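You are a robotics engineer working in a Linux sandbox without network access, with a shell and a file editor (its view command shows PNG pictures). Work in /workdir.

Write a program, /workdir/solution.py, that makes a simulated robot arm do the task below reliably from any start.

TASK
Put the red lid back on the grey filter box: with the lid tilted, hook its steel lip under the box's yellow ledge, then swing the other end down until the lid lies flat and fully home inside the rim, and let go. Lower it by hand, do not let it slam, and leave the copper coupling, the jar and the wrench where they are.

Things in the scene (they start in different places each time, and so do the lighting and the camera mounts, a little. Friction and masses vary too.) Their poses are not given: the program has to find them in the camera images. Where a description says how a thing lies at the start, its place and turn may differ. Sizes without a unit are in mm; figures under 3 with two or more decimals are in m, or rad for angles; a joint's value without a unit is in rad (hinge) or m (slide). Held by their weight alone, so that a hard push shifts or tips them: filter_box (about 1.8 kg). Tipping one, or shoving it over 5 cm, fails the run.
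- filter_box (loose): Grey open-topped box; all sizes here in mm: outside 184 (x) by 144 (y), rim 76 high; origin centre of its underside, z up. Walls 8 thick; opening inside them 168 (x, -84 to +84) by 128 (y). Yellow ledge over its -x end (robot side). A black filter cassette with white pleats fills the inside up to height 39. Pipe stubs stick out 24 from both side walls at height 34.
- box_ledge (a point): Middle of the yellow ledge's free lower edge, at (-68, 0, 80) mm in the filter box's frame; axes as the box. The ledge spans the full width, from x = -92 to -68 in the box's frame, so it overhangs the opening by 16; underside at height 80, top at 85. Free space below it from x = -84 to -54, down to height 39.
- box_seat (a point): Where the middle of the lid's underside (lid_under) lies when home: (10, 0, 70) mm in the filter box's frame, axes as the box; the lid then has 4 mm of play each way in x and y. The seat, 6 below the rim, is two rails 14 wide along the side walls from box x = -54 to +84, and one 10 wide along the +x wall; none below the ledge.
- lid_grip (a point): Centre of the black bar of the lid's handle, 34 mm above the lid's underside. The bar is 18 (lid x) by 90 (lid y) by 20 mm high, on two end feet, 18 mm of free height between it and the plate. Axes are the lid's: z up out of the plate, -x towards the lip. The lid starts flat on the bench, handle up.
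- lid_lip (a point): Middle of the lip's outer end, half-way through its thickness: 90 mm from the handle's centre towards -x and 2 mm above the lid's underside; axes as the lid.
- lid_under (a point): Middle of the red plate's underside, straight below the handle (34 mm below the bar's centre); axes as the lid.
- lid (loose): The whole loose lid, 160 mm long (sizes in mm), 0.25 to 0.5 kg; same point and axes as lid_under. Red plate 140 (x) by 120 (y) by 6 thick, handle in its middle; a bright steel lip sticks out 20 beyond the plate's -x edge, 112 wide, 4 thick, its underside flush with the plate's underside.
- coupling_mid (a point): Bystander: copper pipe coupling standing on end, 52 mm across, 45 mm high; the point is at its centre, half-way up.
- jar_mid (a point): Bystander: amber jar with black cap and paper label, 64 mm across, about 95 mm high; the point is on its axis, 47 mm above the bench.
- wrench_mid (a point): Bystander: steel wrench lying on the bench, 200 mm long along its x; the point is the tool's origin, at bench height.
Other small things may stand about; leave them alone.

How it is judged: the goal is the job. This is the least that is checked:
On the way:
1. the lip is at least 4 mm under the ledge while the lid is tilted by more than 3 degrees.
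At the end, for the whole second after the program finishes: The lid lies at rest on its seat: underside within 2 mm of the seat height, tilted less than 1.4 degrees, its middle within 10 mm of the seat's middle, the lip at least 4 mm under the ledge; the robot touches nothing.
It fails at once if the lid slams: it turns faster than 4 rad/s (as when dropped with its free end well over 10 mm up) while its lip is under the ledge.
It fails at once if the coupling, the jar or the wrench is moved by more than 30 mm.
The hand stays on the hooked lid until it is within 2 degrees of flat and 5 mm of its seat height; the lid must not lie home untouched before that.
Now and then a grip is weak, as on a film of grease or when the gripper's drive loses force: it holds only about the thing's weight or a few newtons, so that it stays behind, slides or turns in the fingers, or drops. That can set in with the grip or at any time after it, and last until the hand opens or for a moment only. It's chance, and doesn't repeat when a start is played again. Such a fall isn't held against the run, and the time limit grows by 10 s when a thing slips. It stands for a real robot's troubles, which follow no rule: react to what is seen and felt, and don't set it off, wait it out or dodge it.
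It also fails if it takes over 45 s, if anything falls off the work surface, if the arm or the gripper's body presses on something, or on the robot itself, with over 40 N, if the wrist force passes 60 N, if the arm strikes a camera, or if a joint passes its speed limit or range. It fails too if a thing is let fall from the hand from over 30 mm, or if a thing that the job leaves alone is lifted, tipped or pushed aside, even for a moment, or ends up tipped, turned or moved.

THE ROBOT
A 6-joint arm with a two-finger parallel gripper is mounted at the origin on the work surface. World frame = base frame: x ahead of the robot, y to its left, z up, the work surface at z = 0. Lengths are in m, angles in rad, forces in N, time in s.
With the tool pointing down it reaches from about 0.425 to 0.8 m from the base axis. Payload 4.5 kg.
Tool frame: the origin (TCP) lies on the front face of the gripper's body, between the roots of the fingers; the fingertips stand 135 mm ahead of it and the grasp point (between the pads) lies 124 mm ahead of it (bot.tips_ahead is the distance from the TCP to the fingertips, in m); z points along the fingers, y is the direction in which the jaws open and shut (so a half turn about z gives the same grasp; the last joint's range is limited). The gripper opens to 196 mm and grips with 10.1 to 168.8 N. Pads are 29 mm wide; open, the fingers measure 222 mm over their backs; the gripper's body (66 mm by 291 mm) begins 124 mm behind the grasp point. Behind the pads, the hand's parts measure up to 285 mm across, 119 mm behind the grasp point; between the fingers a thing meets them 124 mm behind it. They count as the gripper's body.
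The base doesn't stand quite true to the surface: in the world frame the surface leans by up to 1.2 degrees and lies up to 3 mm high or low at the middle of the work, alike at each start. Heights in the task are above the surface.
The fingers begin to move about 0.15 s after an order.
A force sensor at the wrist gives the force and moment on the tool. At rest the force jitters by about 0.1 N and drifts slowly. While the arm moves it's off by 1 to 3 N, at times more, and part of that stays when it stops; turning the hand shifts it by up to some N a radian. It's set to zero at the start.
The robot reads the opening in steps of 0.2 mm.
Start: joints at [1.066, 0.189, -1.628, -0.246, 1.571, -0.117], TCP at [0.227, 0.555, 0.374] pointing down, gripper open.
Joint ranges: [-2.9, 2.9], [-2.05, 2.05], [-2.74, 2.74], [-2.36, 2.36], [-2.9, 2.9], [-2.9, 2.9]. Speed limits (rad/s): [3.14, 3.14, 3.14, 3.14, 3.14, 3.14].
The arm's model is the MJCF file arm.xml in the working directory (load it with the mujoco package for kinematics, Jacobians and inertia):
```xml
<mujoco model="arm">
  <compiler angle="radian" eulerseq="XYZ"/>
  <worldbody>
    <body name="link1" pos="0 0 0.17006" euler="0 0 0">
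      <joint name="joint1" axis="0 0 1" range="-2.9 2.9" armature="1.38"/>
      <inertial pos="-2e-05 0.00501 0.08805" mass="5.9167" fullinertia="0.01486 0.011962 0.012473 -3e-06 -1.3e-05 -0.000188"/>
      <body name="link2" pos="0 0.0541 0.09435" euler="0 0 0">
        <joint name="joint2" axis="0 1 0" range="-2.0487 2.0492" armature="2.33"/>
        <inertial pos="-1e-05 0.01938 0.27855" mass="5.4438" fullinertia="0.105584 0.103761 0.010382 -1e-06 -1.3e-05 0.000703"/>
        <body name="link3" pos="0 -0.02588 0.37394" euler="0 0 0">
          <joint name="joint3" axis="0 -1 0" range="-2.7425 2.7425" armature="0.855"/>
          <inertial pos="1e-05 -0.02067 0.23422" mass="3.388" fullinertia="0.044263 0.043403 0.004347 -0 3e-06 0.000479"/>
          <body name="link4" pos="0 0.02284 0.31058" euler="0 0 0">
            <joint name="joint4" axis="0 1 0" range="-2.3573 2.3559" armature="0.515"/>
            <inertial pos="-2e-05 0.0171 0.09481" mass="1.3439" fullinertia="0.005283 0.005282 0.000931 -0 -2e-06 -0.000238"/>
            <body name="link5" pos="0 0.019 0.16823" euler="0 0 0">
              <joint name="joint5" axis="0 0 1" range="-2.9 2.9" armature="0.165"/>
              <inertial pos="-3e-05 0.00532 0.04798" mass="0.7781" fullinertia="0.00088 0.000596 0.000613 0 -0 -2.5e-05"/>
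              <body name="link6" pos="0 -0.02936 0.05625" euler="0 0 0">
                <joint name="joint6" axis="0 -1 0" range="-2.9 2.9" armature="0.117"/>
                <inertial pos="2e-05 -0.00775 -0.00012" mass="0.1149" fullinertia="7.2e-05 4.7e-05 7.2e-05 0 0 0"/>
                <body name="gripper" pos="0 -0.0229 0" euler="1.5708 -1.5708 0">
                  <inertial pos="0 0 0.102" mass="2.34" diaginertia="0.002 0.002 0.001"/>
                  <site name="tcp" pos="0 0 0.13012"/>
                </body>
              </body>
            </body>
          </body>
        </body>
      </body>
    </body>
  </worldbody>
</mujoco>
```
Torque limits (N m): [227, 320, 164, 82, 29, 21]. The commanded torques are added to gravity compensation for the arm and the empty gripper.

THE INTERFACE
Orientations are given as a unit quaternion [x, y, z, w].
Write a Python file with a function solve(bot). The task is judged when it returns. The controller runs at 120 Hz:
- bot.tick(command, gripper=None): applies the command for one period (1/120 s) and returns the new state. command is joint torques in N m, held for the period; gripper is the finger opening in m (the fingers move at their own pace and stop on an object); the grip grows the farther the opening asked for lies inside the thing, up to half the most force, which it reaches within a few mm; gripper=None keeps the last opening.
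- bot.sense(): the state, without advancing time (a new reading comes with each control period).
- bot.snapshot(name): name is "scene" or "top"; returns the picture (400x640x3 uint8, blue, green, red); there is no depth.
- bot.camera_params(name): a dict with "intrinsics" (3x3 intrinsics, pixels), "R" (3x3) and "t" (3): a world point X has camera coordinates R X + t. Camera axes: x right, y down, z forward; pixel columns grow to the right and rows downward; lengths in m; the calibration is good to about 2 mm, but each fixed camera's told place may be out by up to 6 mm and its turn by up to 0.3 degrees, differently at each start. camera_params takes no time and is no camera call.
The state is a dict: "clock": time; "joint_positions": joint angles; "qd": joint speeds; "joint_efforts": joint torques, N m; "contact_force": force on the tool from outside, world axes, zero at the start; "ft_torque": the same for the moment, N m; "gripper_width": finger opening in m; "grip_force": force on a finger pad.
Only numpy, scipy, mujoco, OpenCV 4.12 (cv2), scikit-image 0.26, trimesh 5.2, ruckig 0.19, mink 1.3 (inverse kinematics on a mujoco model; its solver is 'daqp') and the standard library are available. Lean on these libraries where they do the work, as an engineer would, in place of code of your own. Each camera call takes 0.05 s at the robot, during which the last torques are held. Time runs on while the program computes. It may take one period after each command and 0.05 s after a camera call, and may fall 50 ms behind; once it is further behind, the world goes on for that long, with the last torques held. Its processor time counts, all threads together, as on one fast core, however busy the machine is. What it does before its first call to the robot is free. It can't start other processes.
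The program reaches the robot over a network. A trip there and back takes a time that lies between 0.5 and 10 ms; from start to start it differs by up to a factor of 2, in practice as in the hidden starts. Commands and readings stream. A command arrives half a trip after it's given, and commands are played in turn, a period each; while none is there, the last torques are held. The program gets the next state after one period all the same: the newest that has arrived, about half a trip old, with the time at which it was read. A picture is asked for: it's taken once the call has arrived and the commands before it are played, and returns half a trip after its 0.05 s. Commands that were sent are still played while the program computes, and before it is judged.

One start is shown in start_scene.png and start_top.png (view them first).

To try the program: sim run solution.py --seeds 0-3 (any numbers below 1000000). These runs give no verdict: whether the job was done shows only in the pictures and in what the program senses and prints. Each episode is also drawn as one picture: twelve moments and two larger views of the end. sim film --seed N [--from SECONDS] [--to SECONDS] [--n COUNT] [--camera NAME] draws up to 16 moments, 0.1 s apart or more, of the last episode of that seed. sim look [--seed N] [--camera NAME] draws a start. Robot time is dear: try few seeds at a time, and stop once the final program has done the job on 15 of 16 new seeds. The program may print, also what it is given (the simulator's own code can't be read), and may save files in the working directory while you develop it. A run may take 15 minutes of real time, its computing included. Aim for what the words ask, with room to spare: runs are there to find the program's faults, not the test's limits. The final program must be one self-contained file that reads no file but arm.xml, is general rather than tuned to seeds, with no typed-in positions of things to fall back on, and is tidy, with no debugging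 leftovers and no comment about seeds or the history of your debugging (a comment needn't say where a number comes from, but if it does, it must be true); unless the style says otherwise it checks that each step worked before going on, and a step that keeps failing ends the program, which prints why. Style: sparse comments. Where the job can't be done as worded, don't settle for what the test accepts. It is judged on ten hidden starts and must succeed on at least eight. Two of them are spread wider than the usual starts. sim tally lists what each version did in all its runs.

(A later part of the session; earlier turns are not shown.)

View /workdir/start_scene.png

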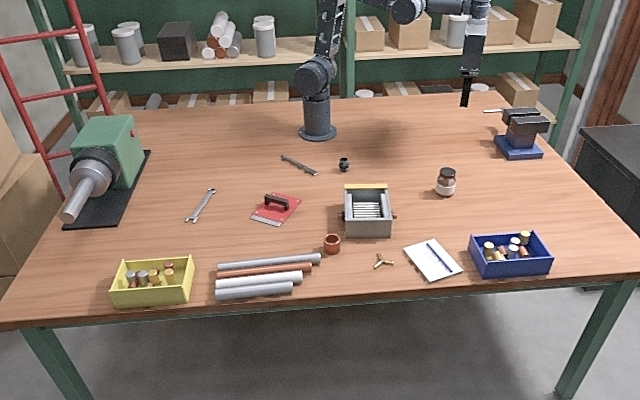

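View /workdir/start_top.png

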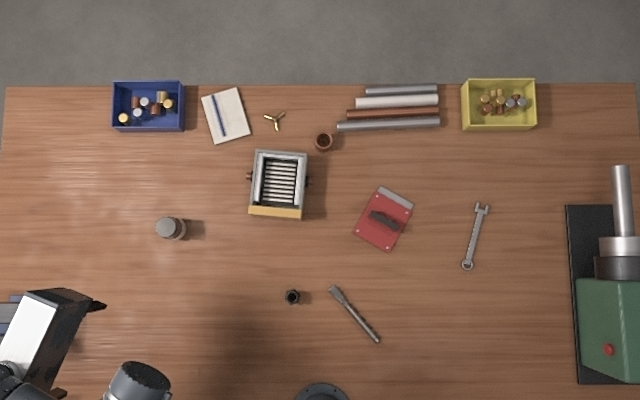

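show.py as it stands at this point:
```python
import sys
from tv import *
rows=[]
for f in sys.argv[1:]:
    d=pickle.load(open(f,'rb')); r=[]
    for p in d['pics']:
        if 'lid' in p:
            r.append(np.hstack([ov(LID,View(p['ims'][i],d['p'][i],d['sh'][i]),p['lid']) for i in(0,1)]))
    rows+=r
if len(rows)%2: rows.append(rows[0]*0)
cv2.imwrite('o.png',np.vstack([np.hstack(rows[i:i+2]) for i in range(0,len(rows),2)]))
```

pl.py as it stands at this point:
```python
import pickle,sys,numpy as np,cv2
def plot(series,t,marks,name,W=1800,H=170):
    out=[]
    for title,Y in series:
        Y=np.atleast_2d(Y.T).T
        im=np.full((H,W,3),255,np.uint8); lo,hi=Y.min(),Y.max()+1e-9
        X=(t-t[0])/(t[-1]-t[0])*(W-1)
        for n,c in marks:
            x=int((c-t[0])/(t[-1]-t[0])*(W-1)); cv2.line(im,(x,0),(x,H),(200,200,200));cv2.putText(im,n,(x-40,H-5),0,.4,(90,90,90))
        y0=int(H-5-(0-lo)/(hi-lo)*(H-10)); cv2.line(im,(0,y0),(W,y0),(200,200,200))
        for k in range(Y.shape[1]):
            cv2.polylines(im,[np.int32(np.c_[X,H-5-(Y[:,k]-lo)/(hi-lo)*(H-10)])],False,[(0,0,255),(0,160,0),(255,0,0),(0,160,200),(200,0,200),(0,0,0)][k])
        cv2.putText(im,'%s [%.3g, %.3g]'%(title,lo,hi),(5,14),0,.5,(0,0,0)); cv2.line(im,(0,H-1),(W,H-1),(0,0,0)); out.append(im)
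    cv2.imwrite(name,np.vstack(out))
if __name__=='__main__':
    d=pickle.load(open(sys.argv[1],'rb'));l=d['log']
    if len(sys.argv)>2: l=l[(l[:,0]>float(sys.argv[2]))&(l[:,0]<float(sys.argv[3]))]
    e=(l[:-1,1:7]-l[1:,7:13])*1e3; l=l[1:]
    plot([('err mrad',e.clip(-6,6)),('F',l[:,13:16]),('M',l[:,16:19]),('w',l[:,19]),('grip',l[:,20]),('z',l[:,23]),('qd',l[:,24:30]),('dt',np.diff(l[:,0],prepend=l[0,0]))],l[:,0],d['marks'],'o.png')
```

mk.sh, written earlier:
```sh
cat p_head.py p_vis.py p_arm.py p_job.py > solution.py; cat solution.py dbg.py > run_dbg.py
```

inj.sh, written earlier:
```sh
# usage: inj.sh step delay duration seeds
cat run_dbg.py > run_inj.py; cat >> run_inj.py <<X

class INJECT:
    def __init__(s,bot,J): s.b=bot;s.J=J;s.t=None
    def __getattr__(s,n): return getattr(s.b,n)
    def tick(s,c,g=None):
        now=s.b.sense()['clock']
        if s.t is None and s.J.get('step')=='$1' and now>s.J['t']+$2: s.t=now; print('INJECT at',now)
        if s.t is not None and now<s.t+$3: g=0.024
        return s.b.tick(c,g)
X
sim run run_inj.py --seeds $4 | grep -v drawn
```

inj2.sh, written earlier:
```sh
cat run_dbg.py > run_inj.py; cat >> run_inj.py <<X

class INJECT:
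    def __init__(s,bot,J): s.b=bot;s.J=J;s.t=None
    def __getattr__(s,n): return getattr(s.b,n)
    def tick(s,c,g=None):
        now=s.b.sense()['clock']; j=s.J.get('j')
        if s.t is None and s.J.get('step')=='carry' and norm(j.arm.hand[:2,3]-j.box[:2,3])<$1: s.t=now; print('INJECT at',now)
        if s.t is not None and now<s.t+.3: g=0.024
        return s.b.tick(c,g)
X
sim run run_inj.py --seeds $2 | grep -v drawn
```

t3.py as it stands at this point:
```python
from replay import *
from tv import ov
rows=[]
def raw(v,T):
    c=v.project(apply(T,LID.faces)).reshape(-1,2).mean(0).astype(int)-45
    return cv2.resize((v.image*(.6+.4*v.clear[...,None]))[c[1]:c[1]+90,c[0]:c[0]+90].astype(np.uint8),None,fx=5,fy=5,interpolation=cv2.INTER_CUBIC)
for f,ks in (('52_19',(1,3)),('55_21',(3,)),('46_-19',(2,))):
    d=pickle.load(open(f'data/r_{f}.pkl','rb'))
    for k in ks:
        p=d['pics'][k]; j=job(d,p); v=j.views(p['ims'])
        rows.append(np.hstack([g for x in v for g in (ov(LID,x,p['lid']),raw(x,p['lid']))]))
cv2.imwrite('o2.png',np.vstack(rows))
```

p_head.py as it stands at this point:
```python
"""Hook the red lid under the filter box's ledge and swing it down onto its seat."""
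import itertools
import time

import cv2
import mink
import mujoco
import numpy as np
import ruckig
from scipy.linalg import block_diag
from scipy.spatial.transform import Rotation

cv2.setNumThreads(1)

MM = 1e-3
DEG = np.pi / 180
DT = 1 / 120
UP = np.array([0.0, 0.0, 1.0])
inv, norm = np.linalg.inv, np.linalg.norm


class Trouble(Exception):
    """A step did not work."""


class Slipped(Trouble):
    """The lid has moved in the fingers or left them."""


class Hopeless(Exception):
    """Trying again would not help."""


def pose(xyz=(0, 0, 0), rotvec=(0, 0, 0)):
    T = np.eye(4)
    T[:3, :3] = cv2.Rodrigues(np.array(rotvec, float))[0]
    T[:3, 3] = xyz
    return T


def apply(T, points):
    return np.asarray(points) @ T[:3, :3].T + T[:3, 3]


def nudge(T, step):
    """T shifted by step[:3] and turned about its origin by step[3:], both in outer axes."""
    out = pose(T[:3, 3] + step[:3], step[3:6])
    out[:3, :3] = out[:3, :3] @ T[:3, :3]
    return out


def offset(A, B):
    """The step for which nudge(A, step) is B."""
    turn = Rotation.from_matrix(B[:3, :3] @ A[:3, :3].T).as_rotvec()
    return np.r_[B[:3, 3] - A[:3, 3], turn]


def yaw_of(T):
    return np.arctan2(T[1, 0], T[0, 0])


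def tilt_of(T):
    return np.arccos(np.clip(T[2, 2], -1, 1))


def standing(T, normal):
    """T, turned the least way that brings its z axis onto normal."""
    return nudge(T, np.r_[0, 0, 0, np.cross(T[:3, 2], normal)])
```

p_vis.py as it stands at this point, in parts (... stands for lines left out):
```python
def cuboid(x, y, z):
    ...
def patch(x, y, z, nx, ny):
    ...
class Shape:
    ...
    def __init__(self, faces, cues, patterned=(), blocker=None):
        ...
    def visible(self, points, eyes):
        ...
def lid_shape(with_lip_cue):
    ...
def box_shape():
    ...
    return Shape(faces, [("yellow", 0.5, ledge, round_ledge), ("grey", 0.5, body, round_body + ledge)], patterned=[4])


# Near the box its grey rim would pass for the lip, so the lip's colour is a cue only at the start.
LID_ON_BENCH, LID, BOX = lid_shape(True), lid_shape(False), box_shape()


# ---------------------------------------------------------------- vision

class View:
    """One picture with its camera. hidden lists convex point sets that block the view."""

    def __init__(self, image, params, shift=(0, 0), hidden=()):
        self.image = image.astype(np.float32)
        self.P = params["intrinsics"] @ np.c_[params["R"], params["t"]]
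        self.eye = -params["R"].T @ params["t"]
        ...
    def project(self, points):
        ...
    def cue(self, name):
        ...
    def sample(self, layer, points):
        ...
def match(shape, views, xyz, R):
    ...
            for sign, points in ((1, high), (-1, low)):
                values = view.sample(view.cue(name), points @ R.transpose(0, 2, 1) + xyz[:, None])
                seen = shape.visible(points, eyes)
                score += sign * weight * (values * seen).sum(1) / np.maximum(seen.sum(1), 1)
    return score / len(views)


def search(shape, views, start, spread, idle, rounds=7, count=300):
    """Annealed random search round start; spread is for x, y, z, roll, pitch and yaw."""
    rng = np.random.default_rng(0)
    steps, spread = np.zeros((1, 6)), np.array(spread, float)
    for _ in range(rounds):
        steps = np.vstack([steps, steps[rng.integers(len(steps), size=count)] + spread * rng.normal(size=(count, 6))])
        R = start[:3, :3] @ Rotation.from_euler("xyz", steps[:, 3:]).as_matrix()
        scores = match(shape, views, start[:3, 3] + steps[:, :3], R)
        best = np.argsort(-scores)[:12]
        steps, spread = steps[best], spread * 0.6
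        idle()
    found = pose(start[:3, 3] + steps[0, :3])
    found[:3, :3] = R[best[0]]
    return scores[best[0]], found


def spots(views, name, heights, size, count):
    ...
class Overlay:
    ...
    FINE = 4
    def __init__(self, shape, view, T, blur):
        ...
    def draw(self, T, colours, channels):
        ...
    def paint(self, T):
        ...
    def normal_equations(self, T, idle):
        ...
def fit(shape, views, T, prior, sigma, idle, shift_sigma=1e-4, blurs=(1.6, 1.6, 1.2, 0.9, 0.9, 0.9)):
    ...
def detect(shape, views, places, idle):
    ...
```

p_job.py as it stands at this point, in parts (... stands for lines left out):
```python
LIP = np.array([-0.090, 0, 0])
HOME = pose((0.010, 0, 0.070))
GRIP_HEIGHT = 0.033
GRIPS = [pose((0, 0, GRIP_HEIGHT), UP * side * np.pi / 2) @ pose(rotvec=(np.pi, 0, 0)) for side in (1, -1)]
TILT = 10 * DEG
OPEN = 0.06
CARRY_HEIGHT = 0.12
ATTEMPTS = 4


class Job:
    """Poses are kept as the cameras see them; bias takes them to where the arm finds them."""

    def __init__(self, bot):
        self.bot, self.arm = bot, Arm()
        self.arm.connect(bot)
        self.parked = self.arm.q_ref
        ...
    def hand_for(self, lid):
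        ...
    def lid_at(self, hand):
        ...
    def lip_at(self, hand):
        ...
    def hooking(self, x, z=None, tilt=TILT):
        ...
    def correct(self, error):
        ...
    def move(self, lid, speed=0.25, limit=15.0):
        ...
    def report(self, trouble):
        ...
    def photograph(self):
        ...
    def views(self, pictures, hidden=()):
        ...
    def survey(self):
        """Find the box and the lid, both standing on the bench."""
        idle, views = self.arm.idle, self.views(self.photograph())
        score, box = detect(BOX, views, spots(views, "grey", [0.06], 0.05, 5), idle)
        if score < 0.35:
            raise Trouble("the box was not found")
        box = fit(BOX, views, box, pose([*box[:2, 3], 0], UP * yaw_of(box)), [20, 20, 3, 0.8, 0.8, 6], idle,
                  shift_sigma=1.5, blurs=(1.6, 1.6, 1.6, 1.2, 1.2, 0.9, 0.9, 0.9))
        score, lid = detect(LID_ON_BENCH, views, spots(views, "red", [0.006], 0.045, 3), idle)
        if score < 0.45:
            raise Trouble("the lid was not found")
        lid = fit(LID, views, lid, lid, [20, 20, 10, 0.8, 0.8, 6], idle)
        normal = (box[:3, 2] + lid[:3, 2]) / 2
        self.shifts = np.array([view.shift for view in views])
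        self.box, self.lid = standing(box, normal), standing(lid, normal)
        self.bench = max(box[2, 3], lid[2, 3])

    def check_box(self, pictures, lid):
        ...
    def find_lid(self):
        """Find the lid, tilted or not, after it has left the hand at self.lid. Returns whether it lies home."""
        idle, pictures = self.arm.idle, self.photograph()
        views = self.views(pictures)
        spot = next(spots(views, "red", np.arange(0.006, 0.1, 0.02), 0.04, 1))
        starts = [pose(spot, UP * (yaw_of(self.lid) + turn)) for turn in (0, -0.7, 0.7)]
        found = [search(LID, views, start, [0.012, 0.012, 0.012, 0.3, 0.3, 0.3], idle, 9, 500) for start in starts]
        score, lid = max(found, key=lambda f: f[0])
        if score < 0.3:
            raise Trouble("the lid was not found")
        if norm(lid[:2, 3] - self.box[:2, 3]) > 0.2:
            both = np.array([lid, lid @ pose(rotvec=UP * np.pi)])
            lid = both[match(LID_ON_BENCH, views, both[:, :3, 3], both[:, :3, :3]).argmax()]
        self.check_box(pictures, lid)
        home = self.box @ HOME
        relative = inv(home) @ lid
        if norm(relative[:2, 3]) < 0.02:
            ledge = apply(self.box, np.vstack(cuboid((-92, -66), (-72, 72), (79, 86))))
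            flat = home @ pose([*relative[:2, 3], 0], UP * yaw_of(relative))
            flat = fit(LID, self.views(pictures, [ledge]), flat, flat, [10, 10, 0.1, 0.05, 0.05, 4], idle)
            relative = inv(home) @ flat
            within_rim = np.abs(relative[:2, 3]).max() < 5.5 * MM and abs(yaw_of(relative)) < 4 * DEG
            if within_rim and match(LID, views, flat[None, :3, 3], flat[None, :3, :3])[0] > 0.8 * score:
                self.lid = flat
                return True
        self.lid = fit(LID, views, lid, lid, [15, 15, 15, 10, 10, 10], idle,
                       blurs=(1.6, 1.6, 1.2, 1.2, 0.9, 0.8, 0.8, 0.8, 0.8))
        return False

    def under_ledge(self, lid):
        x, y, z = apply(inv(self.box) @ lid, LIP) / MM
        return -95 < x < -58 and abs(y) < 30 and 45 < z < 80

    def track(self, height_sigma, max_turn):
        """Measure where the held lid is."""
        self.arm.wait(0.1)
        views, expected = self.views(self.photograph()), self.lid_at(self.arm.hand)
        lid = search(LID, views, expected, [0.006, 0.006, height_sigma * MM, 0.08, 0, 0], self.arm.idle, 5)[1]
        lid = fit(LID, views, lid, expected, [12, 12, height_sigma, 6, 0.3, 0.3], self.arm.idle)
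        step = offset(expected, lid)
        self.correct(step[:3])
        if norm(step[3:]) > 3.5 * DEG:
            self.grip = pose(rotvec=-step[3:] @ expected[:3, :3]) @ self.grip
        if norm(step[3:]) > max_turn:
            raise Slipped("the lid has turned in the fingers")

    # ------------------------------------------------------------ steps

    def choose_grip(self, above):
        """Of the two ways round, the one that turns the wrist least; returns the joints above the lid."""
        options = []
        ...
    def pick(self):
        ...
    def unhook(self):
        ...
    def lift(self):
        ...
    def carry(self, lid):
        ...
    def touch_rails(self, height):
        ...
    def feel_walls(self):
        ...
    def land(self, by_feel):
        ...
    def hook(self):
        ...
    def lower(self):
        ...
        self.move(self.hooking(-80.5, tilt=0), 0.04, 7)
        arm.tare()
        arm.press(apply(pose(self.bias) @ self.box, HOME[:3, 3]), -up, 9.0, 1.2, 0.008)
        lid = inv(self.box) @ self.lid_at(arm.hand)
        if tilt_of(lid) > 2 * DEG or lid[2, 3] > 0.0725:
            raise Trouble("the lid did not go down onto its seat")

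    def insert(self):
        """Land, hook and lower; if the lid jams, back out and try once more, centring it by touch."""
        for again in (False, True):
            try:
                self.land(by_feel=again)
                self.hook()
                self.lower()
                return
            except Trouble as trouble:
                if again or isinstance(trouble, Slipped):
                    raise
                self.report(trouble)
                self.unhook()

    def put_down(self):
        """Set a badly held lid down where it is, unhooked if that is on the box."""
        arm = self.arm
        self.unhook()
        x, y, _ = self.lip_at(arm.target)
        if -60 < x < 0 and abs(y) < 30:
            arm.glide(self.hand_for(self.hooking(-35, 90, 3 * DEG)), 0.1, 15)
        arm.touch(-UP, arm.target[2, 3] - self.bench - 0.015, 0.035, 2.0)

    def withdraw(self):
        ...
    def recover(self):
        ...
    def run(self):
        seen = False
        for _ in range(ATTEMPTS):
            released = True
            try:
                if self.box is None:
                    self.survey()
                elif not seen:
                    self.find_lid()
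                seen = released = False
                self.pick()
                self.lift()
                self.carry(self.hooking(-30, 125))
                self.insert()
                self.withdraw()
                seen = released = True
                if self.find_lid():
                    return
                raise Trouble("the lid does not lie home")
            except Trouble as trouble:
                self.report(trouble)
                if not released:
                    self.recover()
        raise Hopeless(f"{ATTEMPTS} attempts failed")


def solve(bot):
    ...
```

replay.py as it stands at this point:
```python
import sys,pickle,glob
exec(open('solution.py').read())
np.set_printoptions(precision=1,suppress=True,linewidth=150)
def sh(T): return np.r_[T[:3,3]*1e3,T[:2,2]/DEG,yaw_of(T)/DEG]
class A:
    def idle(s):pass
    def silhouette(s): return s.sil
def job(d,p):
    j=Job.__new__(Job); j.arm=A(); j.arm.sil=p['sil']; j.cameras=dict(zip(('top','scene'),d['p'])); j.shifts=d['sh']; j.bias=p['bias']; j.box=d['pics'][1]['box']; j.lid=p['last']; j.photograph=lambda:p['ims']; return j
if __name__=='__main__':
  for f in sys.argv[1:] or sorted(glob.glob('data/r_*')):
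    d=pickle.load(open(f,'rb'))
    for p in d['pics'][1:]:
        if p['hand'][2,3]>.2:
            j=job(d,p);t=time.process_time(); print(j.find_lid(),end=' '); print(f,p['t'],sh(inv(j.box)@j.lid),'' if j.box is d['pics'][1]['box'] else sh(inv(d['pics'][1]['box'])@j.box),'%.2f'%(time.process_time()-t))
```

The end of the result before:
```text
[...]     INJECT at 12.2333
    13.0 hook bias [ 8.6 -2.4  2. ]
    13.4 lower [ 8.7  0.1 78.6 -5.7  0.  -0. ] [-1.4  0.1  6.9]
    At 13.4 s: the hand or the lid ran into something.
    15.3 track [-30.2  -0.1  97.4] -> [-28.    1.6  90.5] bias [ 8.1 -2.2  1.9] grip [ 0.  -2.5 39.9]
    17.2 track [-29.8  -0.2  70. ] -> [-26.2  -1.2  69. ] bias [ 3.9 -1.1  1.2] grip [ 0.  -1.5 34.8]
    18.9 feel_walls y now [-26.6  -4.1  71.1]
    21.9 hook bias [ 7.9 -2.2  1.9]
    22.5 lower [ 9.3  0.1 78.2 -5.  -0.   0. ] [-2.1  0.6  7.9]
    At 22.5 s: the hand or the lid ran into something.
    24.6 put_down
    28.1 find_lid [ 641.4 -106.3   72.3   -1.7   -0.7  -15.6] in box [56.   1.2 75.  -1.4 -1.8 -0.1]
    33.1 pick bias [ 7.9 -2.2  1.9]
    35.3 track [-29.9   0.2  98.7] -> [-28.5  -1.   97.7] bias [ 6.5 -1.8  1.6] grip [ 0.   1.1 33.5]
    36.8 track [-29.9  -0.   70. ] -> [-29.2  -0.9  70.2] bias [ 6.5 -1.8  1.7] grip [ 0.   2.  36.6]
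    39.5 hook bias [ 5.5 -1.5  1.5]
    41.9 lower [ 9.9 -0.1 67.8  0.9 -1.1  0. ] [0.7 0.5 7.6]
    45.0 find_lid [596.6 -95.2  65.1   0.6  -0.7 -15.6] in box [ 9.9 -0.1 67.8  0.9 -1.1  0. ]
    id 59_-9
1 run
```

```bash
cd /workdir; python show.py data/r_56_-23.pkl data/r_54_18.pkl; cp o.png o2.png; python - <<'E'
import pickle,numpy as np
for f in('56_-23','54_18','59_-9'):
    d=pickle.load(open(f'data/r_{f}.pkl','rb'));l=d['log']
    print(f,[(n,round(c,1),round(l[min(np.searchsorted(l[:,0],c),len(l)-1),19]*1e3,1),round(l[min(np.searchsorted(l[:,0],c),len(l)-1),20])) for n,c in d['marks'] if n in('pick','track','hook','lower','lift','land')].__repr__().replace('np.float64',''))
E
python pl.py data/r_56_-23.pkl 13 18
```

View /workdir/o2.png

View /workdir/o.png

```text
56_-23 [('pick', 5.3, (17.8), 84), ('lift', 6.2, (17.8), 84), ('pick', 16.2, (0.4), 0), ('pick', 25.1, (0.4), 0), ('pick', 34.1, (0.4), 0)]
54_18 [('pick', 5.9, (17.8), 84), ('lift', 6.7, (17.8), 84), ('track', 10.1, (17.8), 84), ('track', 11.6, (17.8), 84), ('land', 11.6, (17.8), 84), ('hook', 12.4, (23.8), 1), ('land', 12.6, (11.9), 0), ('pick', 20.8, (18.0), 83), ('lift', 21.4, (18.0), 82), ('track', 23.3, (18.0), 82), ('land', 23.9, (18.0), 82), ('pick', 33.3, (18.0), 83), ('lift', 33.9, (18.0), 83), ('track', 35.7, (17.8), 83), ('land', 36.4, (17.8), 83), ('pick', 45.0, (60.1), 0)]
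59_-9 [('pick', 5.2, (17.8), 84), ('lift', 6.0, (17.8), 84), ('track', 8.9, (17.8), 84), ('track', 10.5, (17.8), 84), ('land', 10.5, (17.8), 84), ('hook', 13.0, (24.1), 0), ('lower', 13.4, (18.2), 71), ('track', 15.3, (17.8), 83), ('track', 17.2, (18.0), 83), ('land', 19.6, (18.0), 83), ('hook', 21.9, (17.8), 83), ('lower', 22.5, (17.8), 83), ('pick', 33.1, (17.8), 84), ('lift', 33.7, (17.8), 84), ('track', 35.3, (17.8), 84), ('track', 36.8, (17.8), 84), ('land', 36.8, (17.8), 84), ('hook', 39.5, (17.8), 84), ('lower', 41.9, (17.8), 84)]
```

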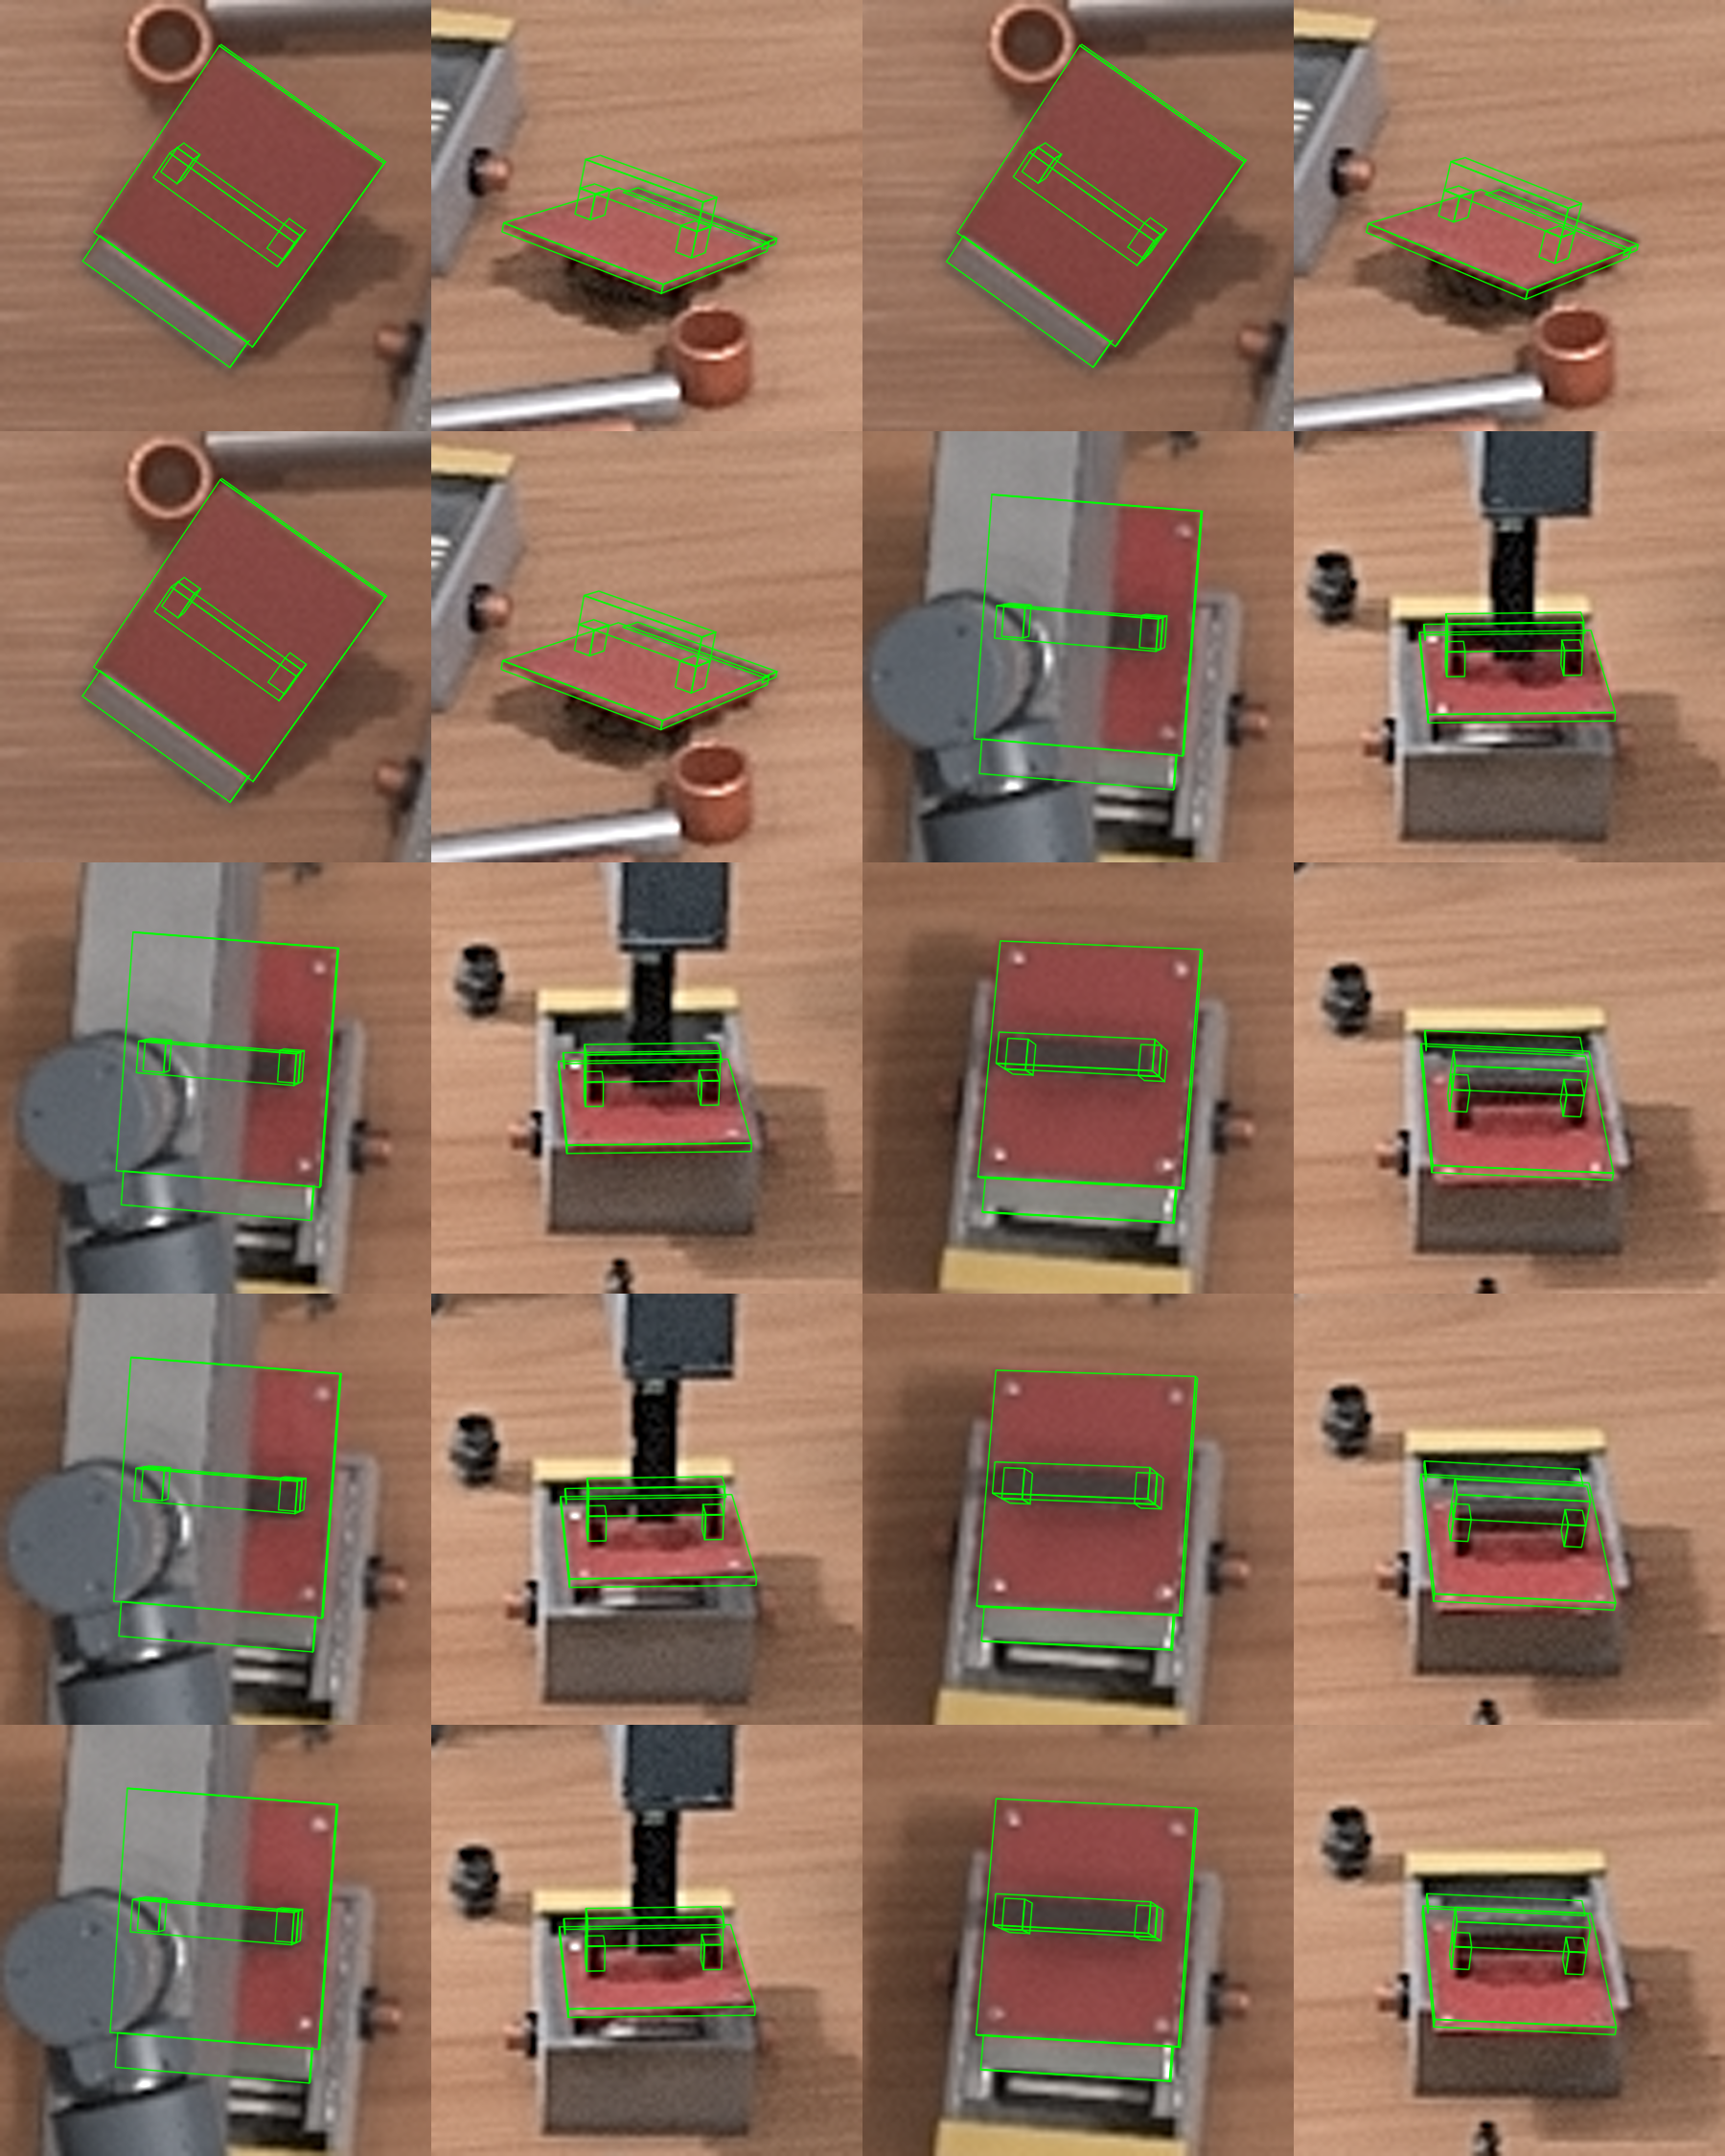

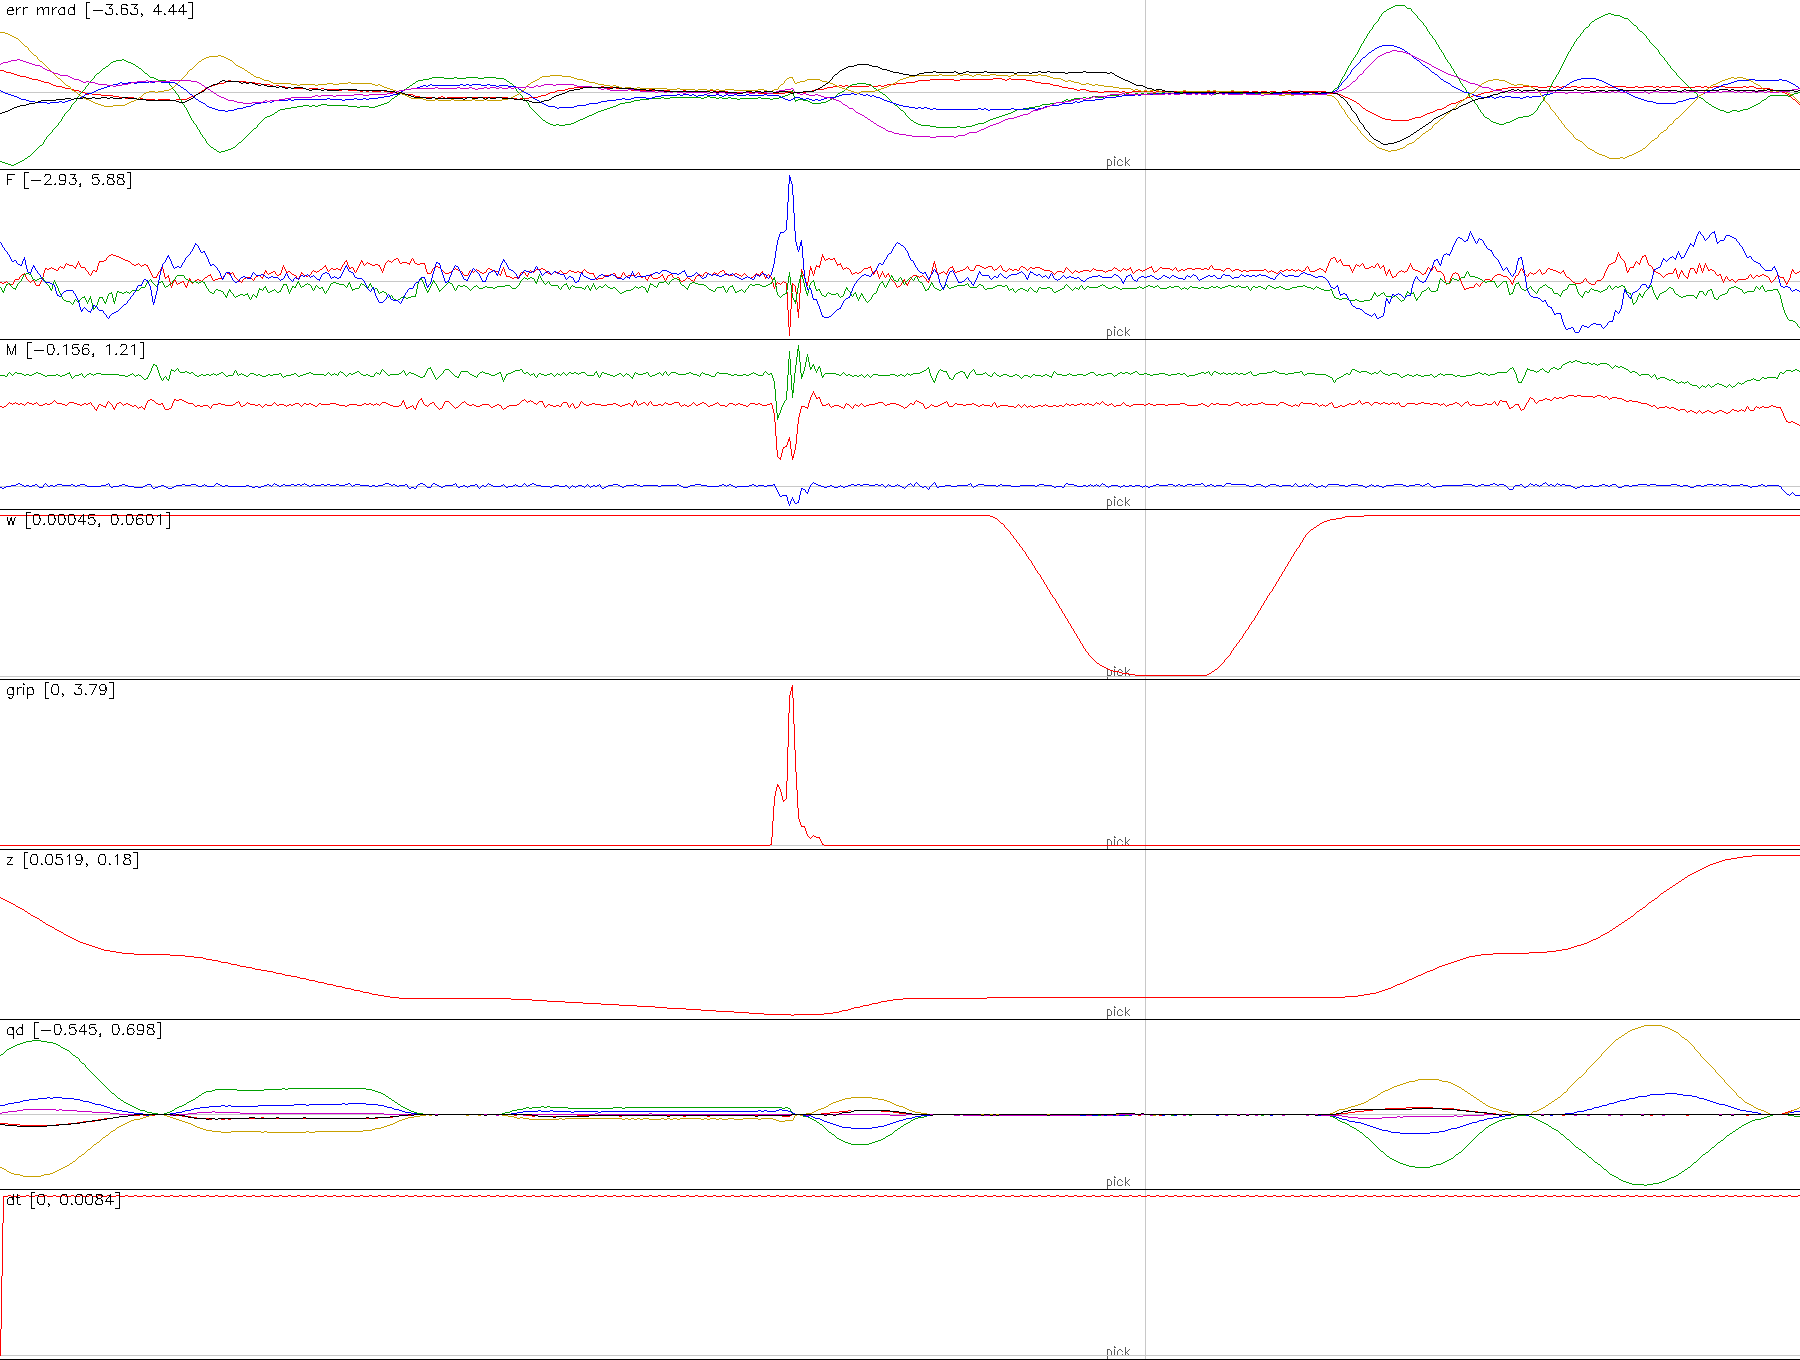

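```bash
cd /workdir; python - <<'E'
s=open('p_head.py').read()
s=s.replace("from scipy.spatial","from scipy.optimize import linprog\nfrom scipy.spatial")
s=s.replace('''    return nudge(T, np.r_[0, 0, 0, np.cross(T[:3, 2], normal)])''','''    turn = Rotation.align_vectors(normal, T[:3, 2])[0]
    return nudge(T, np.r_[0, 0, 0, turn.as_rotvec()])''')
open('p_head.py','w').write(s)
s=open('p_vis.py').read()
s=s.replace('''

# ---------------------------------------------------------------- vision''','''

def settle(lid, onto_ledge):
    """The lid's pose (in the box's frame) once it has sunk straight down onto the box and the bench."""
    underside = np.vstack([patch((-68, 68), (-58, 58), 0, 28, 24), patch((-88, -73), (-54, 54), 0, 4, 22)])
    points = apply(lid, underside)[:, :2]
    x, y = points[:, 0] / MM, np.abs(points[:, 1]) / MM
    height = MM * np.select([(np.abs(x) > 92) | (y > 72), onto_ledge & (x < -68), (np.abs(x) > 84) | (y > 64),
                             (x > 74) | (x > -54) & (y > 50)], [0, 85, 76, 70], 39)
    plane = linprog([0, 0, 1], -np.c_[points - lid[:2, 3], np.ones(len(x))], -height, bounds=(None, None)).x
    lid = standing(lid, [-plane[0], -plane[1], 1])
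    lid[2, 3] = plane[2]
    return lid


# ---------------------------------------------------------------- vision''')
s=s.replace('''def search(''','''def rating(shape, views, T):
    return match(shape, views, T[None, :3, 3], T[None, :3, :3])[0]


def search(''')
open('p_vis.py','w').write(s)

s=open('p_job.py').read()
a=s.index("        if norm(lid[:2, 3] - self.box[:2, 3]) > 0.2:"); b=s.index("    def under_ledge")
s=s[:a]+'''        self.check_box(pictures, lid)
        if norm(lid[:2, 3] - self.box[:2, 3]) > 0.2:
            lid = max(lid, lid @ pose(rotvec=UP * np.pi), key=lambda T: rating(LID_ON_BENCH, views, T))
        else:
            # Against the box the cameras judge height and tilt poorly, so try the poses in which it can rest.
            seated = self.seated(pictures, lid)
            if seated is not None and rating(LID, views, seated) > 0.8 * score:
                self.lid = seated
                return True
            resting = self.resting(views, lid)
            if rating(LID, views, resting) > 0.85 * score:
                self.lid = resting
                return False
        self.lid = fit(LID, views, lid, lid, [15, 15, 15, 10, 10, 10], idle, blurs=LONG_FIT)
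        return False

    def seated(self, pictures, lid):
        """The best pose flat on the seat, or None if that is not inside the rim."""
        home = self.box @ HOME
        relative = inv(home) @ lid
        if norm(relative[:2, 3]) > 0.02:
            return None
        ledge = apply(self.box, np.vstack(cuboid((-92, -66), (-72, 72), (79, 86))))
        lid = home @ pose([*relative[:2, 3], 0], UP * yaw_of(relative))
        lid = fit(LID, self.views(pictures, [ledge]), lid, lid, IN_PLANE, self.arm.idle)
        relative = inv(home) @ lid
        return lid if np.abs(relative[:2, 3]).max() < 5.5 * MM and abs(yaw_of(relative)) < 4 * DEG else None

    def resting(self, views, lid):
        """The best pose lying on the box or leaning against it."""
        x, y, z = apply(inv(self.box) @ self.lid, LIP) / MM
        onto_ledge = z > 82 and (x < -55 or abs(y) > 15)
        for _ in range(2):
            lid = self.box @ settle(inv(self.box) @ lid, onto_ledge)
            lid = fit(LID, views, lid, lid, IN_PLANE, self.arm.idle, blurs=(1.6, 1.2, 0.9))
        return self.box @ settle(inv(self.box) @ lid, onto_ledge)

'''+s[b:]
s=s.replace("blurs=(1.6, 1.6, 1.6, 1.2, 1.2, 0.9, 0.9, 0.9)","blurs=LONG_FIT")
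s=s.replace("ATTEMPTS = 4\n","ATTEMPTS = 4\nIN_PLANE = [10, 10, 0.1, 0.05, 0.05, 4]\nLONG_FIT = (1.6, 1.6, 1.6, 1.2, 1.2, 0.9, 0.9, 0.9)\n")
a=s.index("    def insert(self)"); b=s.index("    def put_down")
s=s[:a]+s[b:]
s=s.replace("                self.insert()\n","                self.land(by_feel=jammed)\n                self.hook()\n                self.lower()\n")
s=s.replace("        seen = False\n","        seen = jammed = False\n").replace("                if not released:\n","                jammed |= self.arm.holding and not isinstance(trouble, Slipped)\n                if not released:\n")
open('p_job.py','w').write(s)
E
sh mk.sh;  export OMP_NUM_THREADS=1 OPENBLAS_NUM_THREADS=1; sed -i "s/j.box=d\['pics'\]\[1\]\['box'\]/j.box=d['pics'][1]['box']; j.bench=j.box[2,3]/" replay.py; python replay.py data/r_* old/r_66_-22.pkl old/r_56_20.pkl old/r_46_-19.pkl
```

```text
False data/r_54_18.pkl 15.175 [47.9 -0.3 74.2 -2.7 -0.   0.7]  0.47
False data/r_54_18.pkl 27.7417 [55.3 -0.5 74.5 -2.9  0.1  1.3]  0.45
False data/r_54_18.pkl 40.2 [55.6 -0.4 74.5 -2.9  0.1  1. ]  0.45
False data/r_56_-23.pkl 10.525 [ 82.7 198.1  41.  -22.8   8.5 -20.7]  0.49
False data/r_56_-23.pkl 19.55 [ 83.2 198.1  39.2 -22.8  10.  -20.5]  0.51
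False data/r_56_-23.pkl 28.4167 [ 83.3 198.1  42.3 -22.5   8.  -20.7]  0.51
False data/r_56_18.pkl 10.2917 [ -43.6 -210.6    2.9   -0.2   -0.5  -71. ]  0.51
True data/r_56_18.pkl 28.1333 [11.1  0.2 70.   0.   0.  -0.2]  0.45
False data/r_59_-9.pkl 27.5 [56.6  1.2 74.6 -3.   0.  -0.2]  0.43
True data/r_59_-9.pkl 44.85 [10.1  1.5 70.   0.  -0.   0.2]  0.43
False data/r_60_21.pkl 10.2833 [  20.2 -167.     0.     0.     0.    13.9]  0.46
True data/r_60_21.pkl 27.7417 [ 8.8 -0.1 70.   0.   0.  -0.2]  0.44
False old/r_66_-22.pkl 10.7417 [56.3  9.1 76.  -0.  -0.  -0.3]  0.51
True old/r_66_-22.pkl 28.3917 [10.   0.1 70.   0.  -0.   0.1]  0.48
False old/r_56_20.pkl 11.2083 [65.5 -1.9 74.8 -3.1 -0.   0.1]  0.46
True old/r_56_20.pkl 27.725 [ 9.8 -0.7 70.   0.   0.  -0.4]  0.46
False old/r_46_-19.pkl 17.9167 [108.9 289.9  -0.7  -1.5   0.4 116. ]  0.52
True old/r_46_-19.pkl 38.3583 [11.   0.2 70.   0.  -0.   0.5]  0.44
```

```bash
cd /workdir; mv data/r_* old/; sh inj.sh hook 0.4 0.3 16; sh inj.sh hook 1.7 1.0 23; sh inj2.sh 0.2 24-25; sed 's/g=0.024/g=0.05/' inj.sh > inj3.sh; sh inj3.sh lower 0.55 1.5 26
```

```text
seed 16: ran (36.48 s, 0.32 s of it while the program computed)
  peaks (forces smoothed over 0.04 s; joint_speed as a share of its limit): {'wrist_N': 9.77, 'joint_speed': 0.51}
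  printed:
    0.7 survey [537.  176.8  -3.4  -0.4   0.1  -5.9] [ 452.6 -189.1    0.2   -0.4    0.1  115. ]
    6.0 pick bias [-0.   0.   0.1]
    10.2 track [-29.9   0.4  98.7] -> [-28.3   4.9  99.6] bias [-2.   0.2 -0.2] grip [ 0.  -4.7 32.1]
    11.7 track [-29.8   0.   70. ] -> [-29.1  -0.3  69.3] bias [-2.   0.2 -0.2] grip [ 0.  -4.4 34.8]
    INJECT at 12.1167
    12.5 hook bias [-2.1  0.2 -0.3]
    At 12.5 s: the hand or the lid ran into something.
    13.2 put_down
    16.2 find_lid [589.  170.8  71.4  -3.2   0.3  -5.5] in box [52.8 -0.6 74.4 -2.8 -0.   0.4]
    20.8 pick bias [-2.1  0.2 -0.3]
    23.0 track [-29.9   0.1  98.7] -> [-30.7   1.7  97.6] bias [-1.5  0.2 -0.2] grip [ 0.  -1.7 33. ]
    24.6 track [-29.8  -0.2  70. ] -> [-29.1  -1.   69.1] bias [-1.8  0.2 -0.2] grip [ 0.  -0.8 34.2]
    26.3 feel_walls y now [-29.4  -4.2  71.2]
    29.7 hook bias [-2.   0.2 -0.3]
    32.1 lower [10.   0.2 70.6  0.3  0.  -0. ] [ 1.   0.5 12.3]
    35.2 find_lid [545.9 175.5  66.7  -0.4   0.1  -6.4] in box [ 9.4 -0.4 70.   0.   0.  -0.5]
    The lid is home.
    id 54_18
1 run
seed 23: ran (40.16 s, 0.34 s of it while the program computed)
  peaks (forces smoothed over 0.04 s; joint_speed as a share of its limit): {'wrist_N': 9.21, 'joint_speed': 0.51}
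  printed:
    0.7 survey [587.  -93.3  -2.8   0.1   0.6 -15.6] [428.7 260.1  -3.7   0.1   0.6 -95.8]
    5.1 pick bias [0.  0.  0.4]
    8.9 track [-29.8   0.1  98.6] -> [-37.1   2.   97.7] bias [ 6.5 -1.8  1.6] grip [ 0.  -1.9 32.3]
    10.5 track [-29.9  -0.   70. ] -> [-29.3  -1.2  69.8] bias [ 6.3 -1.7  1.6] grip [ 0.  -0.6 33.1]
    INJECT at 12.2083
    13.0 hook bias [ 8.4 -2.3  2. ]
    13.4 lower [ 8.8  0.  78.9 -5.9  0.  -0. ] [-2.1  0.1  8. ]
    At 13.4 s: the hand or the lid ran into something.
    15.5 put_down
    19.0 find_lid [ 642.8 -105.8   71.9   -2.8    1.4  -15.7] in box [57.2  2.1 74.6 -3.   0.  -0.2]
    24.0 pick bias [ 8.4 -2.3  2. ]
    26.2 track [-29.9  -0.1  98.7] -> [-28.6  -0.4  98.7] bias [ 6.9 -1.9  1.7] grip [ 0.   0.4 32.5]
    27.8 track [-29.9   0.1  70. ] -> [-28.9  -0.9  69.9] bias [ 6.3 -1.7  1.6] grip [ 0.   1.4 32.8]
    29.5 feel_walls y now [-29.1  -4.2  71. ]
    33.0 hook bias [ 5.6 -1.5  1.5]
    35.4 lower [10.2 -0.1 70.5  0.2  0.  -0. ] [ 1.8 -0.5 11.1]
    38.9 find_lid [597.  -94.8  67.2   0.1   0.6 -15.5] in box [10.2  0.5 70.   0.  -0.   0.1]
    The lid is home.
    id 59_-9
1 run
seed 24: ran (30.33 s, 0.38 s of it while the program computed)
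  peaks (forces smoothed over 0.04 s; joint_speed as a share of its limit): {'wrist_N': 7.33, 'joint_speed': 0.51}
  printed:
    0.6 survey [539.2 163.6  -1.2  -0.3   0.2   0.2] [ 555.7 -110.4    2.8   -0.3    0.2 -171.7]
    5.8 pick bias [ 0.  -0.  -3.2]
    INJECT at 7.5083
    At 8.1 s: the lid slipped out of the fingers.
    11.6 find_lid [598.8  -4.6  19.4   3.3 -17.7 -87.7] in box [  59.3 -168.4   19.8    3.5  -17.9  -87.9]
    16.4 pick bias [ 0.  -0.  -3.2]
    19.5 track [-29.9   0.1  98.7] -> [-29.3   4.5  95.5] bias [-0.4 -0.  -3.3] grip [ 0.  -4.5 35.6]
    21.0 track [-29.8   0.1  70. ] -> [-29.4  -1.1  69.4] bias [-0.4 -0.  -3.3] grip [ 0.  -3.2 36.7]
    23.5 hook bias [ 0.9 -0.  -3. ]
    26.0 lower [ 9.9 -0.1 68.7  0.4  0.  -0. ] [ 0.7 -0.   8.5]
    29.0 find_lid [549.6 163.6  68.9  -0.3   0.2  -0. ] in box [10.7 -0.3 70.   0.   0.  -0.2]
    The lid is home.
    id 54_16
seed 25: ran (31.71 s, 0.38 s of it while the program computed)
  peaks (forces smoothed over 0.04 s; joint_speed as a share of its limit): {'wrist_N': 13.97, 'joint_speed': 0.51}
  printed:
    0.7 survey [ 448.9 -220.2   -0.5   -0.5    0.7   -4.8] [ 488.1  163.9   -7.5   -0.5    0.7 -132.5]
    5.1 pick bias [-0.   0.1  5. ]
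    INJECT at 7.275
    At 7.8 s: the lid slipped out of the fingers.
    11.7 find_lid [554.9 -69.8  -1.5  -0.5   0.7 -36.5] in box [ 93.1 158.7  -0.    0.    0.  -31.7]
    16.8 pick bias [-0.   0.   0.9]
    19.8 track [-29.8  -0.1  98.7] -> [-36.2   3.1  97.8] bias [ 6.  -0.5  2.1] grip [ 0.  -3.2 32.4]
    21.5 track [-29.8  -0.1  70. ] -> [-29.2   0.4  69.6] bias [ 5.5 -0.4  2. ] grip [ 0.  -3.7 32.1]
    24.3 hook bias [ 3.8 -0.3  1.7]
    26.7 lower [10.  -0.2 70.6  0.3 -0.3 -0. ] [ 1.4 -0.1 10.6]
    30.4 find_lid [ 456.3 -220.7   69.6   -0.5    0.7   -4.9] in box [ 8.1 -0.7 70.   0.  -0.  -0.1]
    The lid is home.
    id 45_-22
2 run
seed 26: ran (21.17 s, 0.23 s of it while the program computed)
  peaks (forces smoothed over 0.04 s; joint_speed as a share of its limit): {'wrist_N': 8.86, 'joint_speed': 0.51}
  printed:
    0.6 survey [ 562.6 -240.3    0.    -0.1    0.4    8.4] [ 484.1  210.3    1.6   -0.1    0.4 -108.6]
    5.4 pick bias [ 0.  -0.  -4.6]
    9.6 track [-29.9  -0.2  98.7] -> [-33.9   5.5  95.8] bias [ 3.9  0.6 -3.9] grip [ 0.  -5.5 34.8]
    11.1 track [-29.7  -0.1  70. ] -> [-30.1  -2.   69.9] bias [ 4.9  0.7 -3.7] grip [ 0.  -3.7 36.9]
    13.8 hook bias [ 4.5  0.6 -3.8]
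    INJECT at 14.375
    16.2 lower [ 9.4  0.2 64.1 -0.   0.2 -0. ] [0.7 0.  0.3]
    19.9 find_lid [ 572.4 -237.1   70.    -0.1    0.4    8.5] in box [10.2  1.2 70.   0.  -0.   0.1]
    The lid is home.
    id 56_-24
1 run
```

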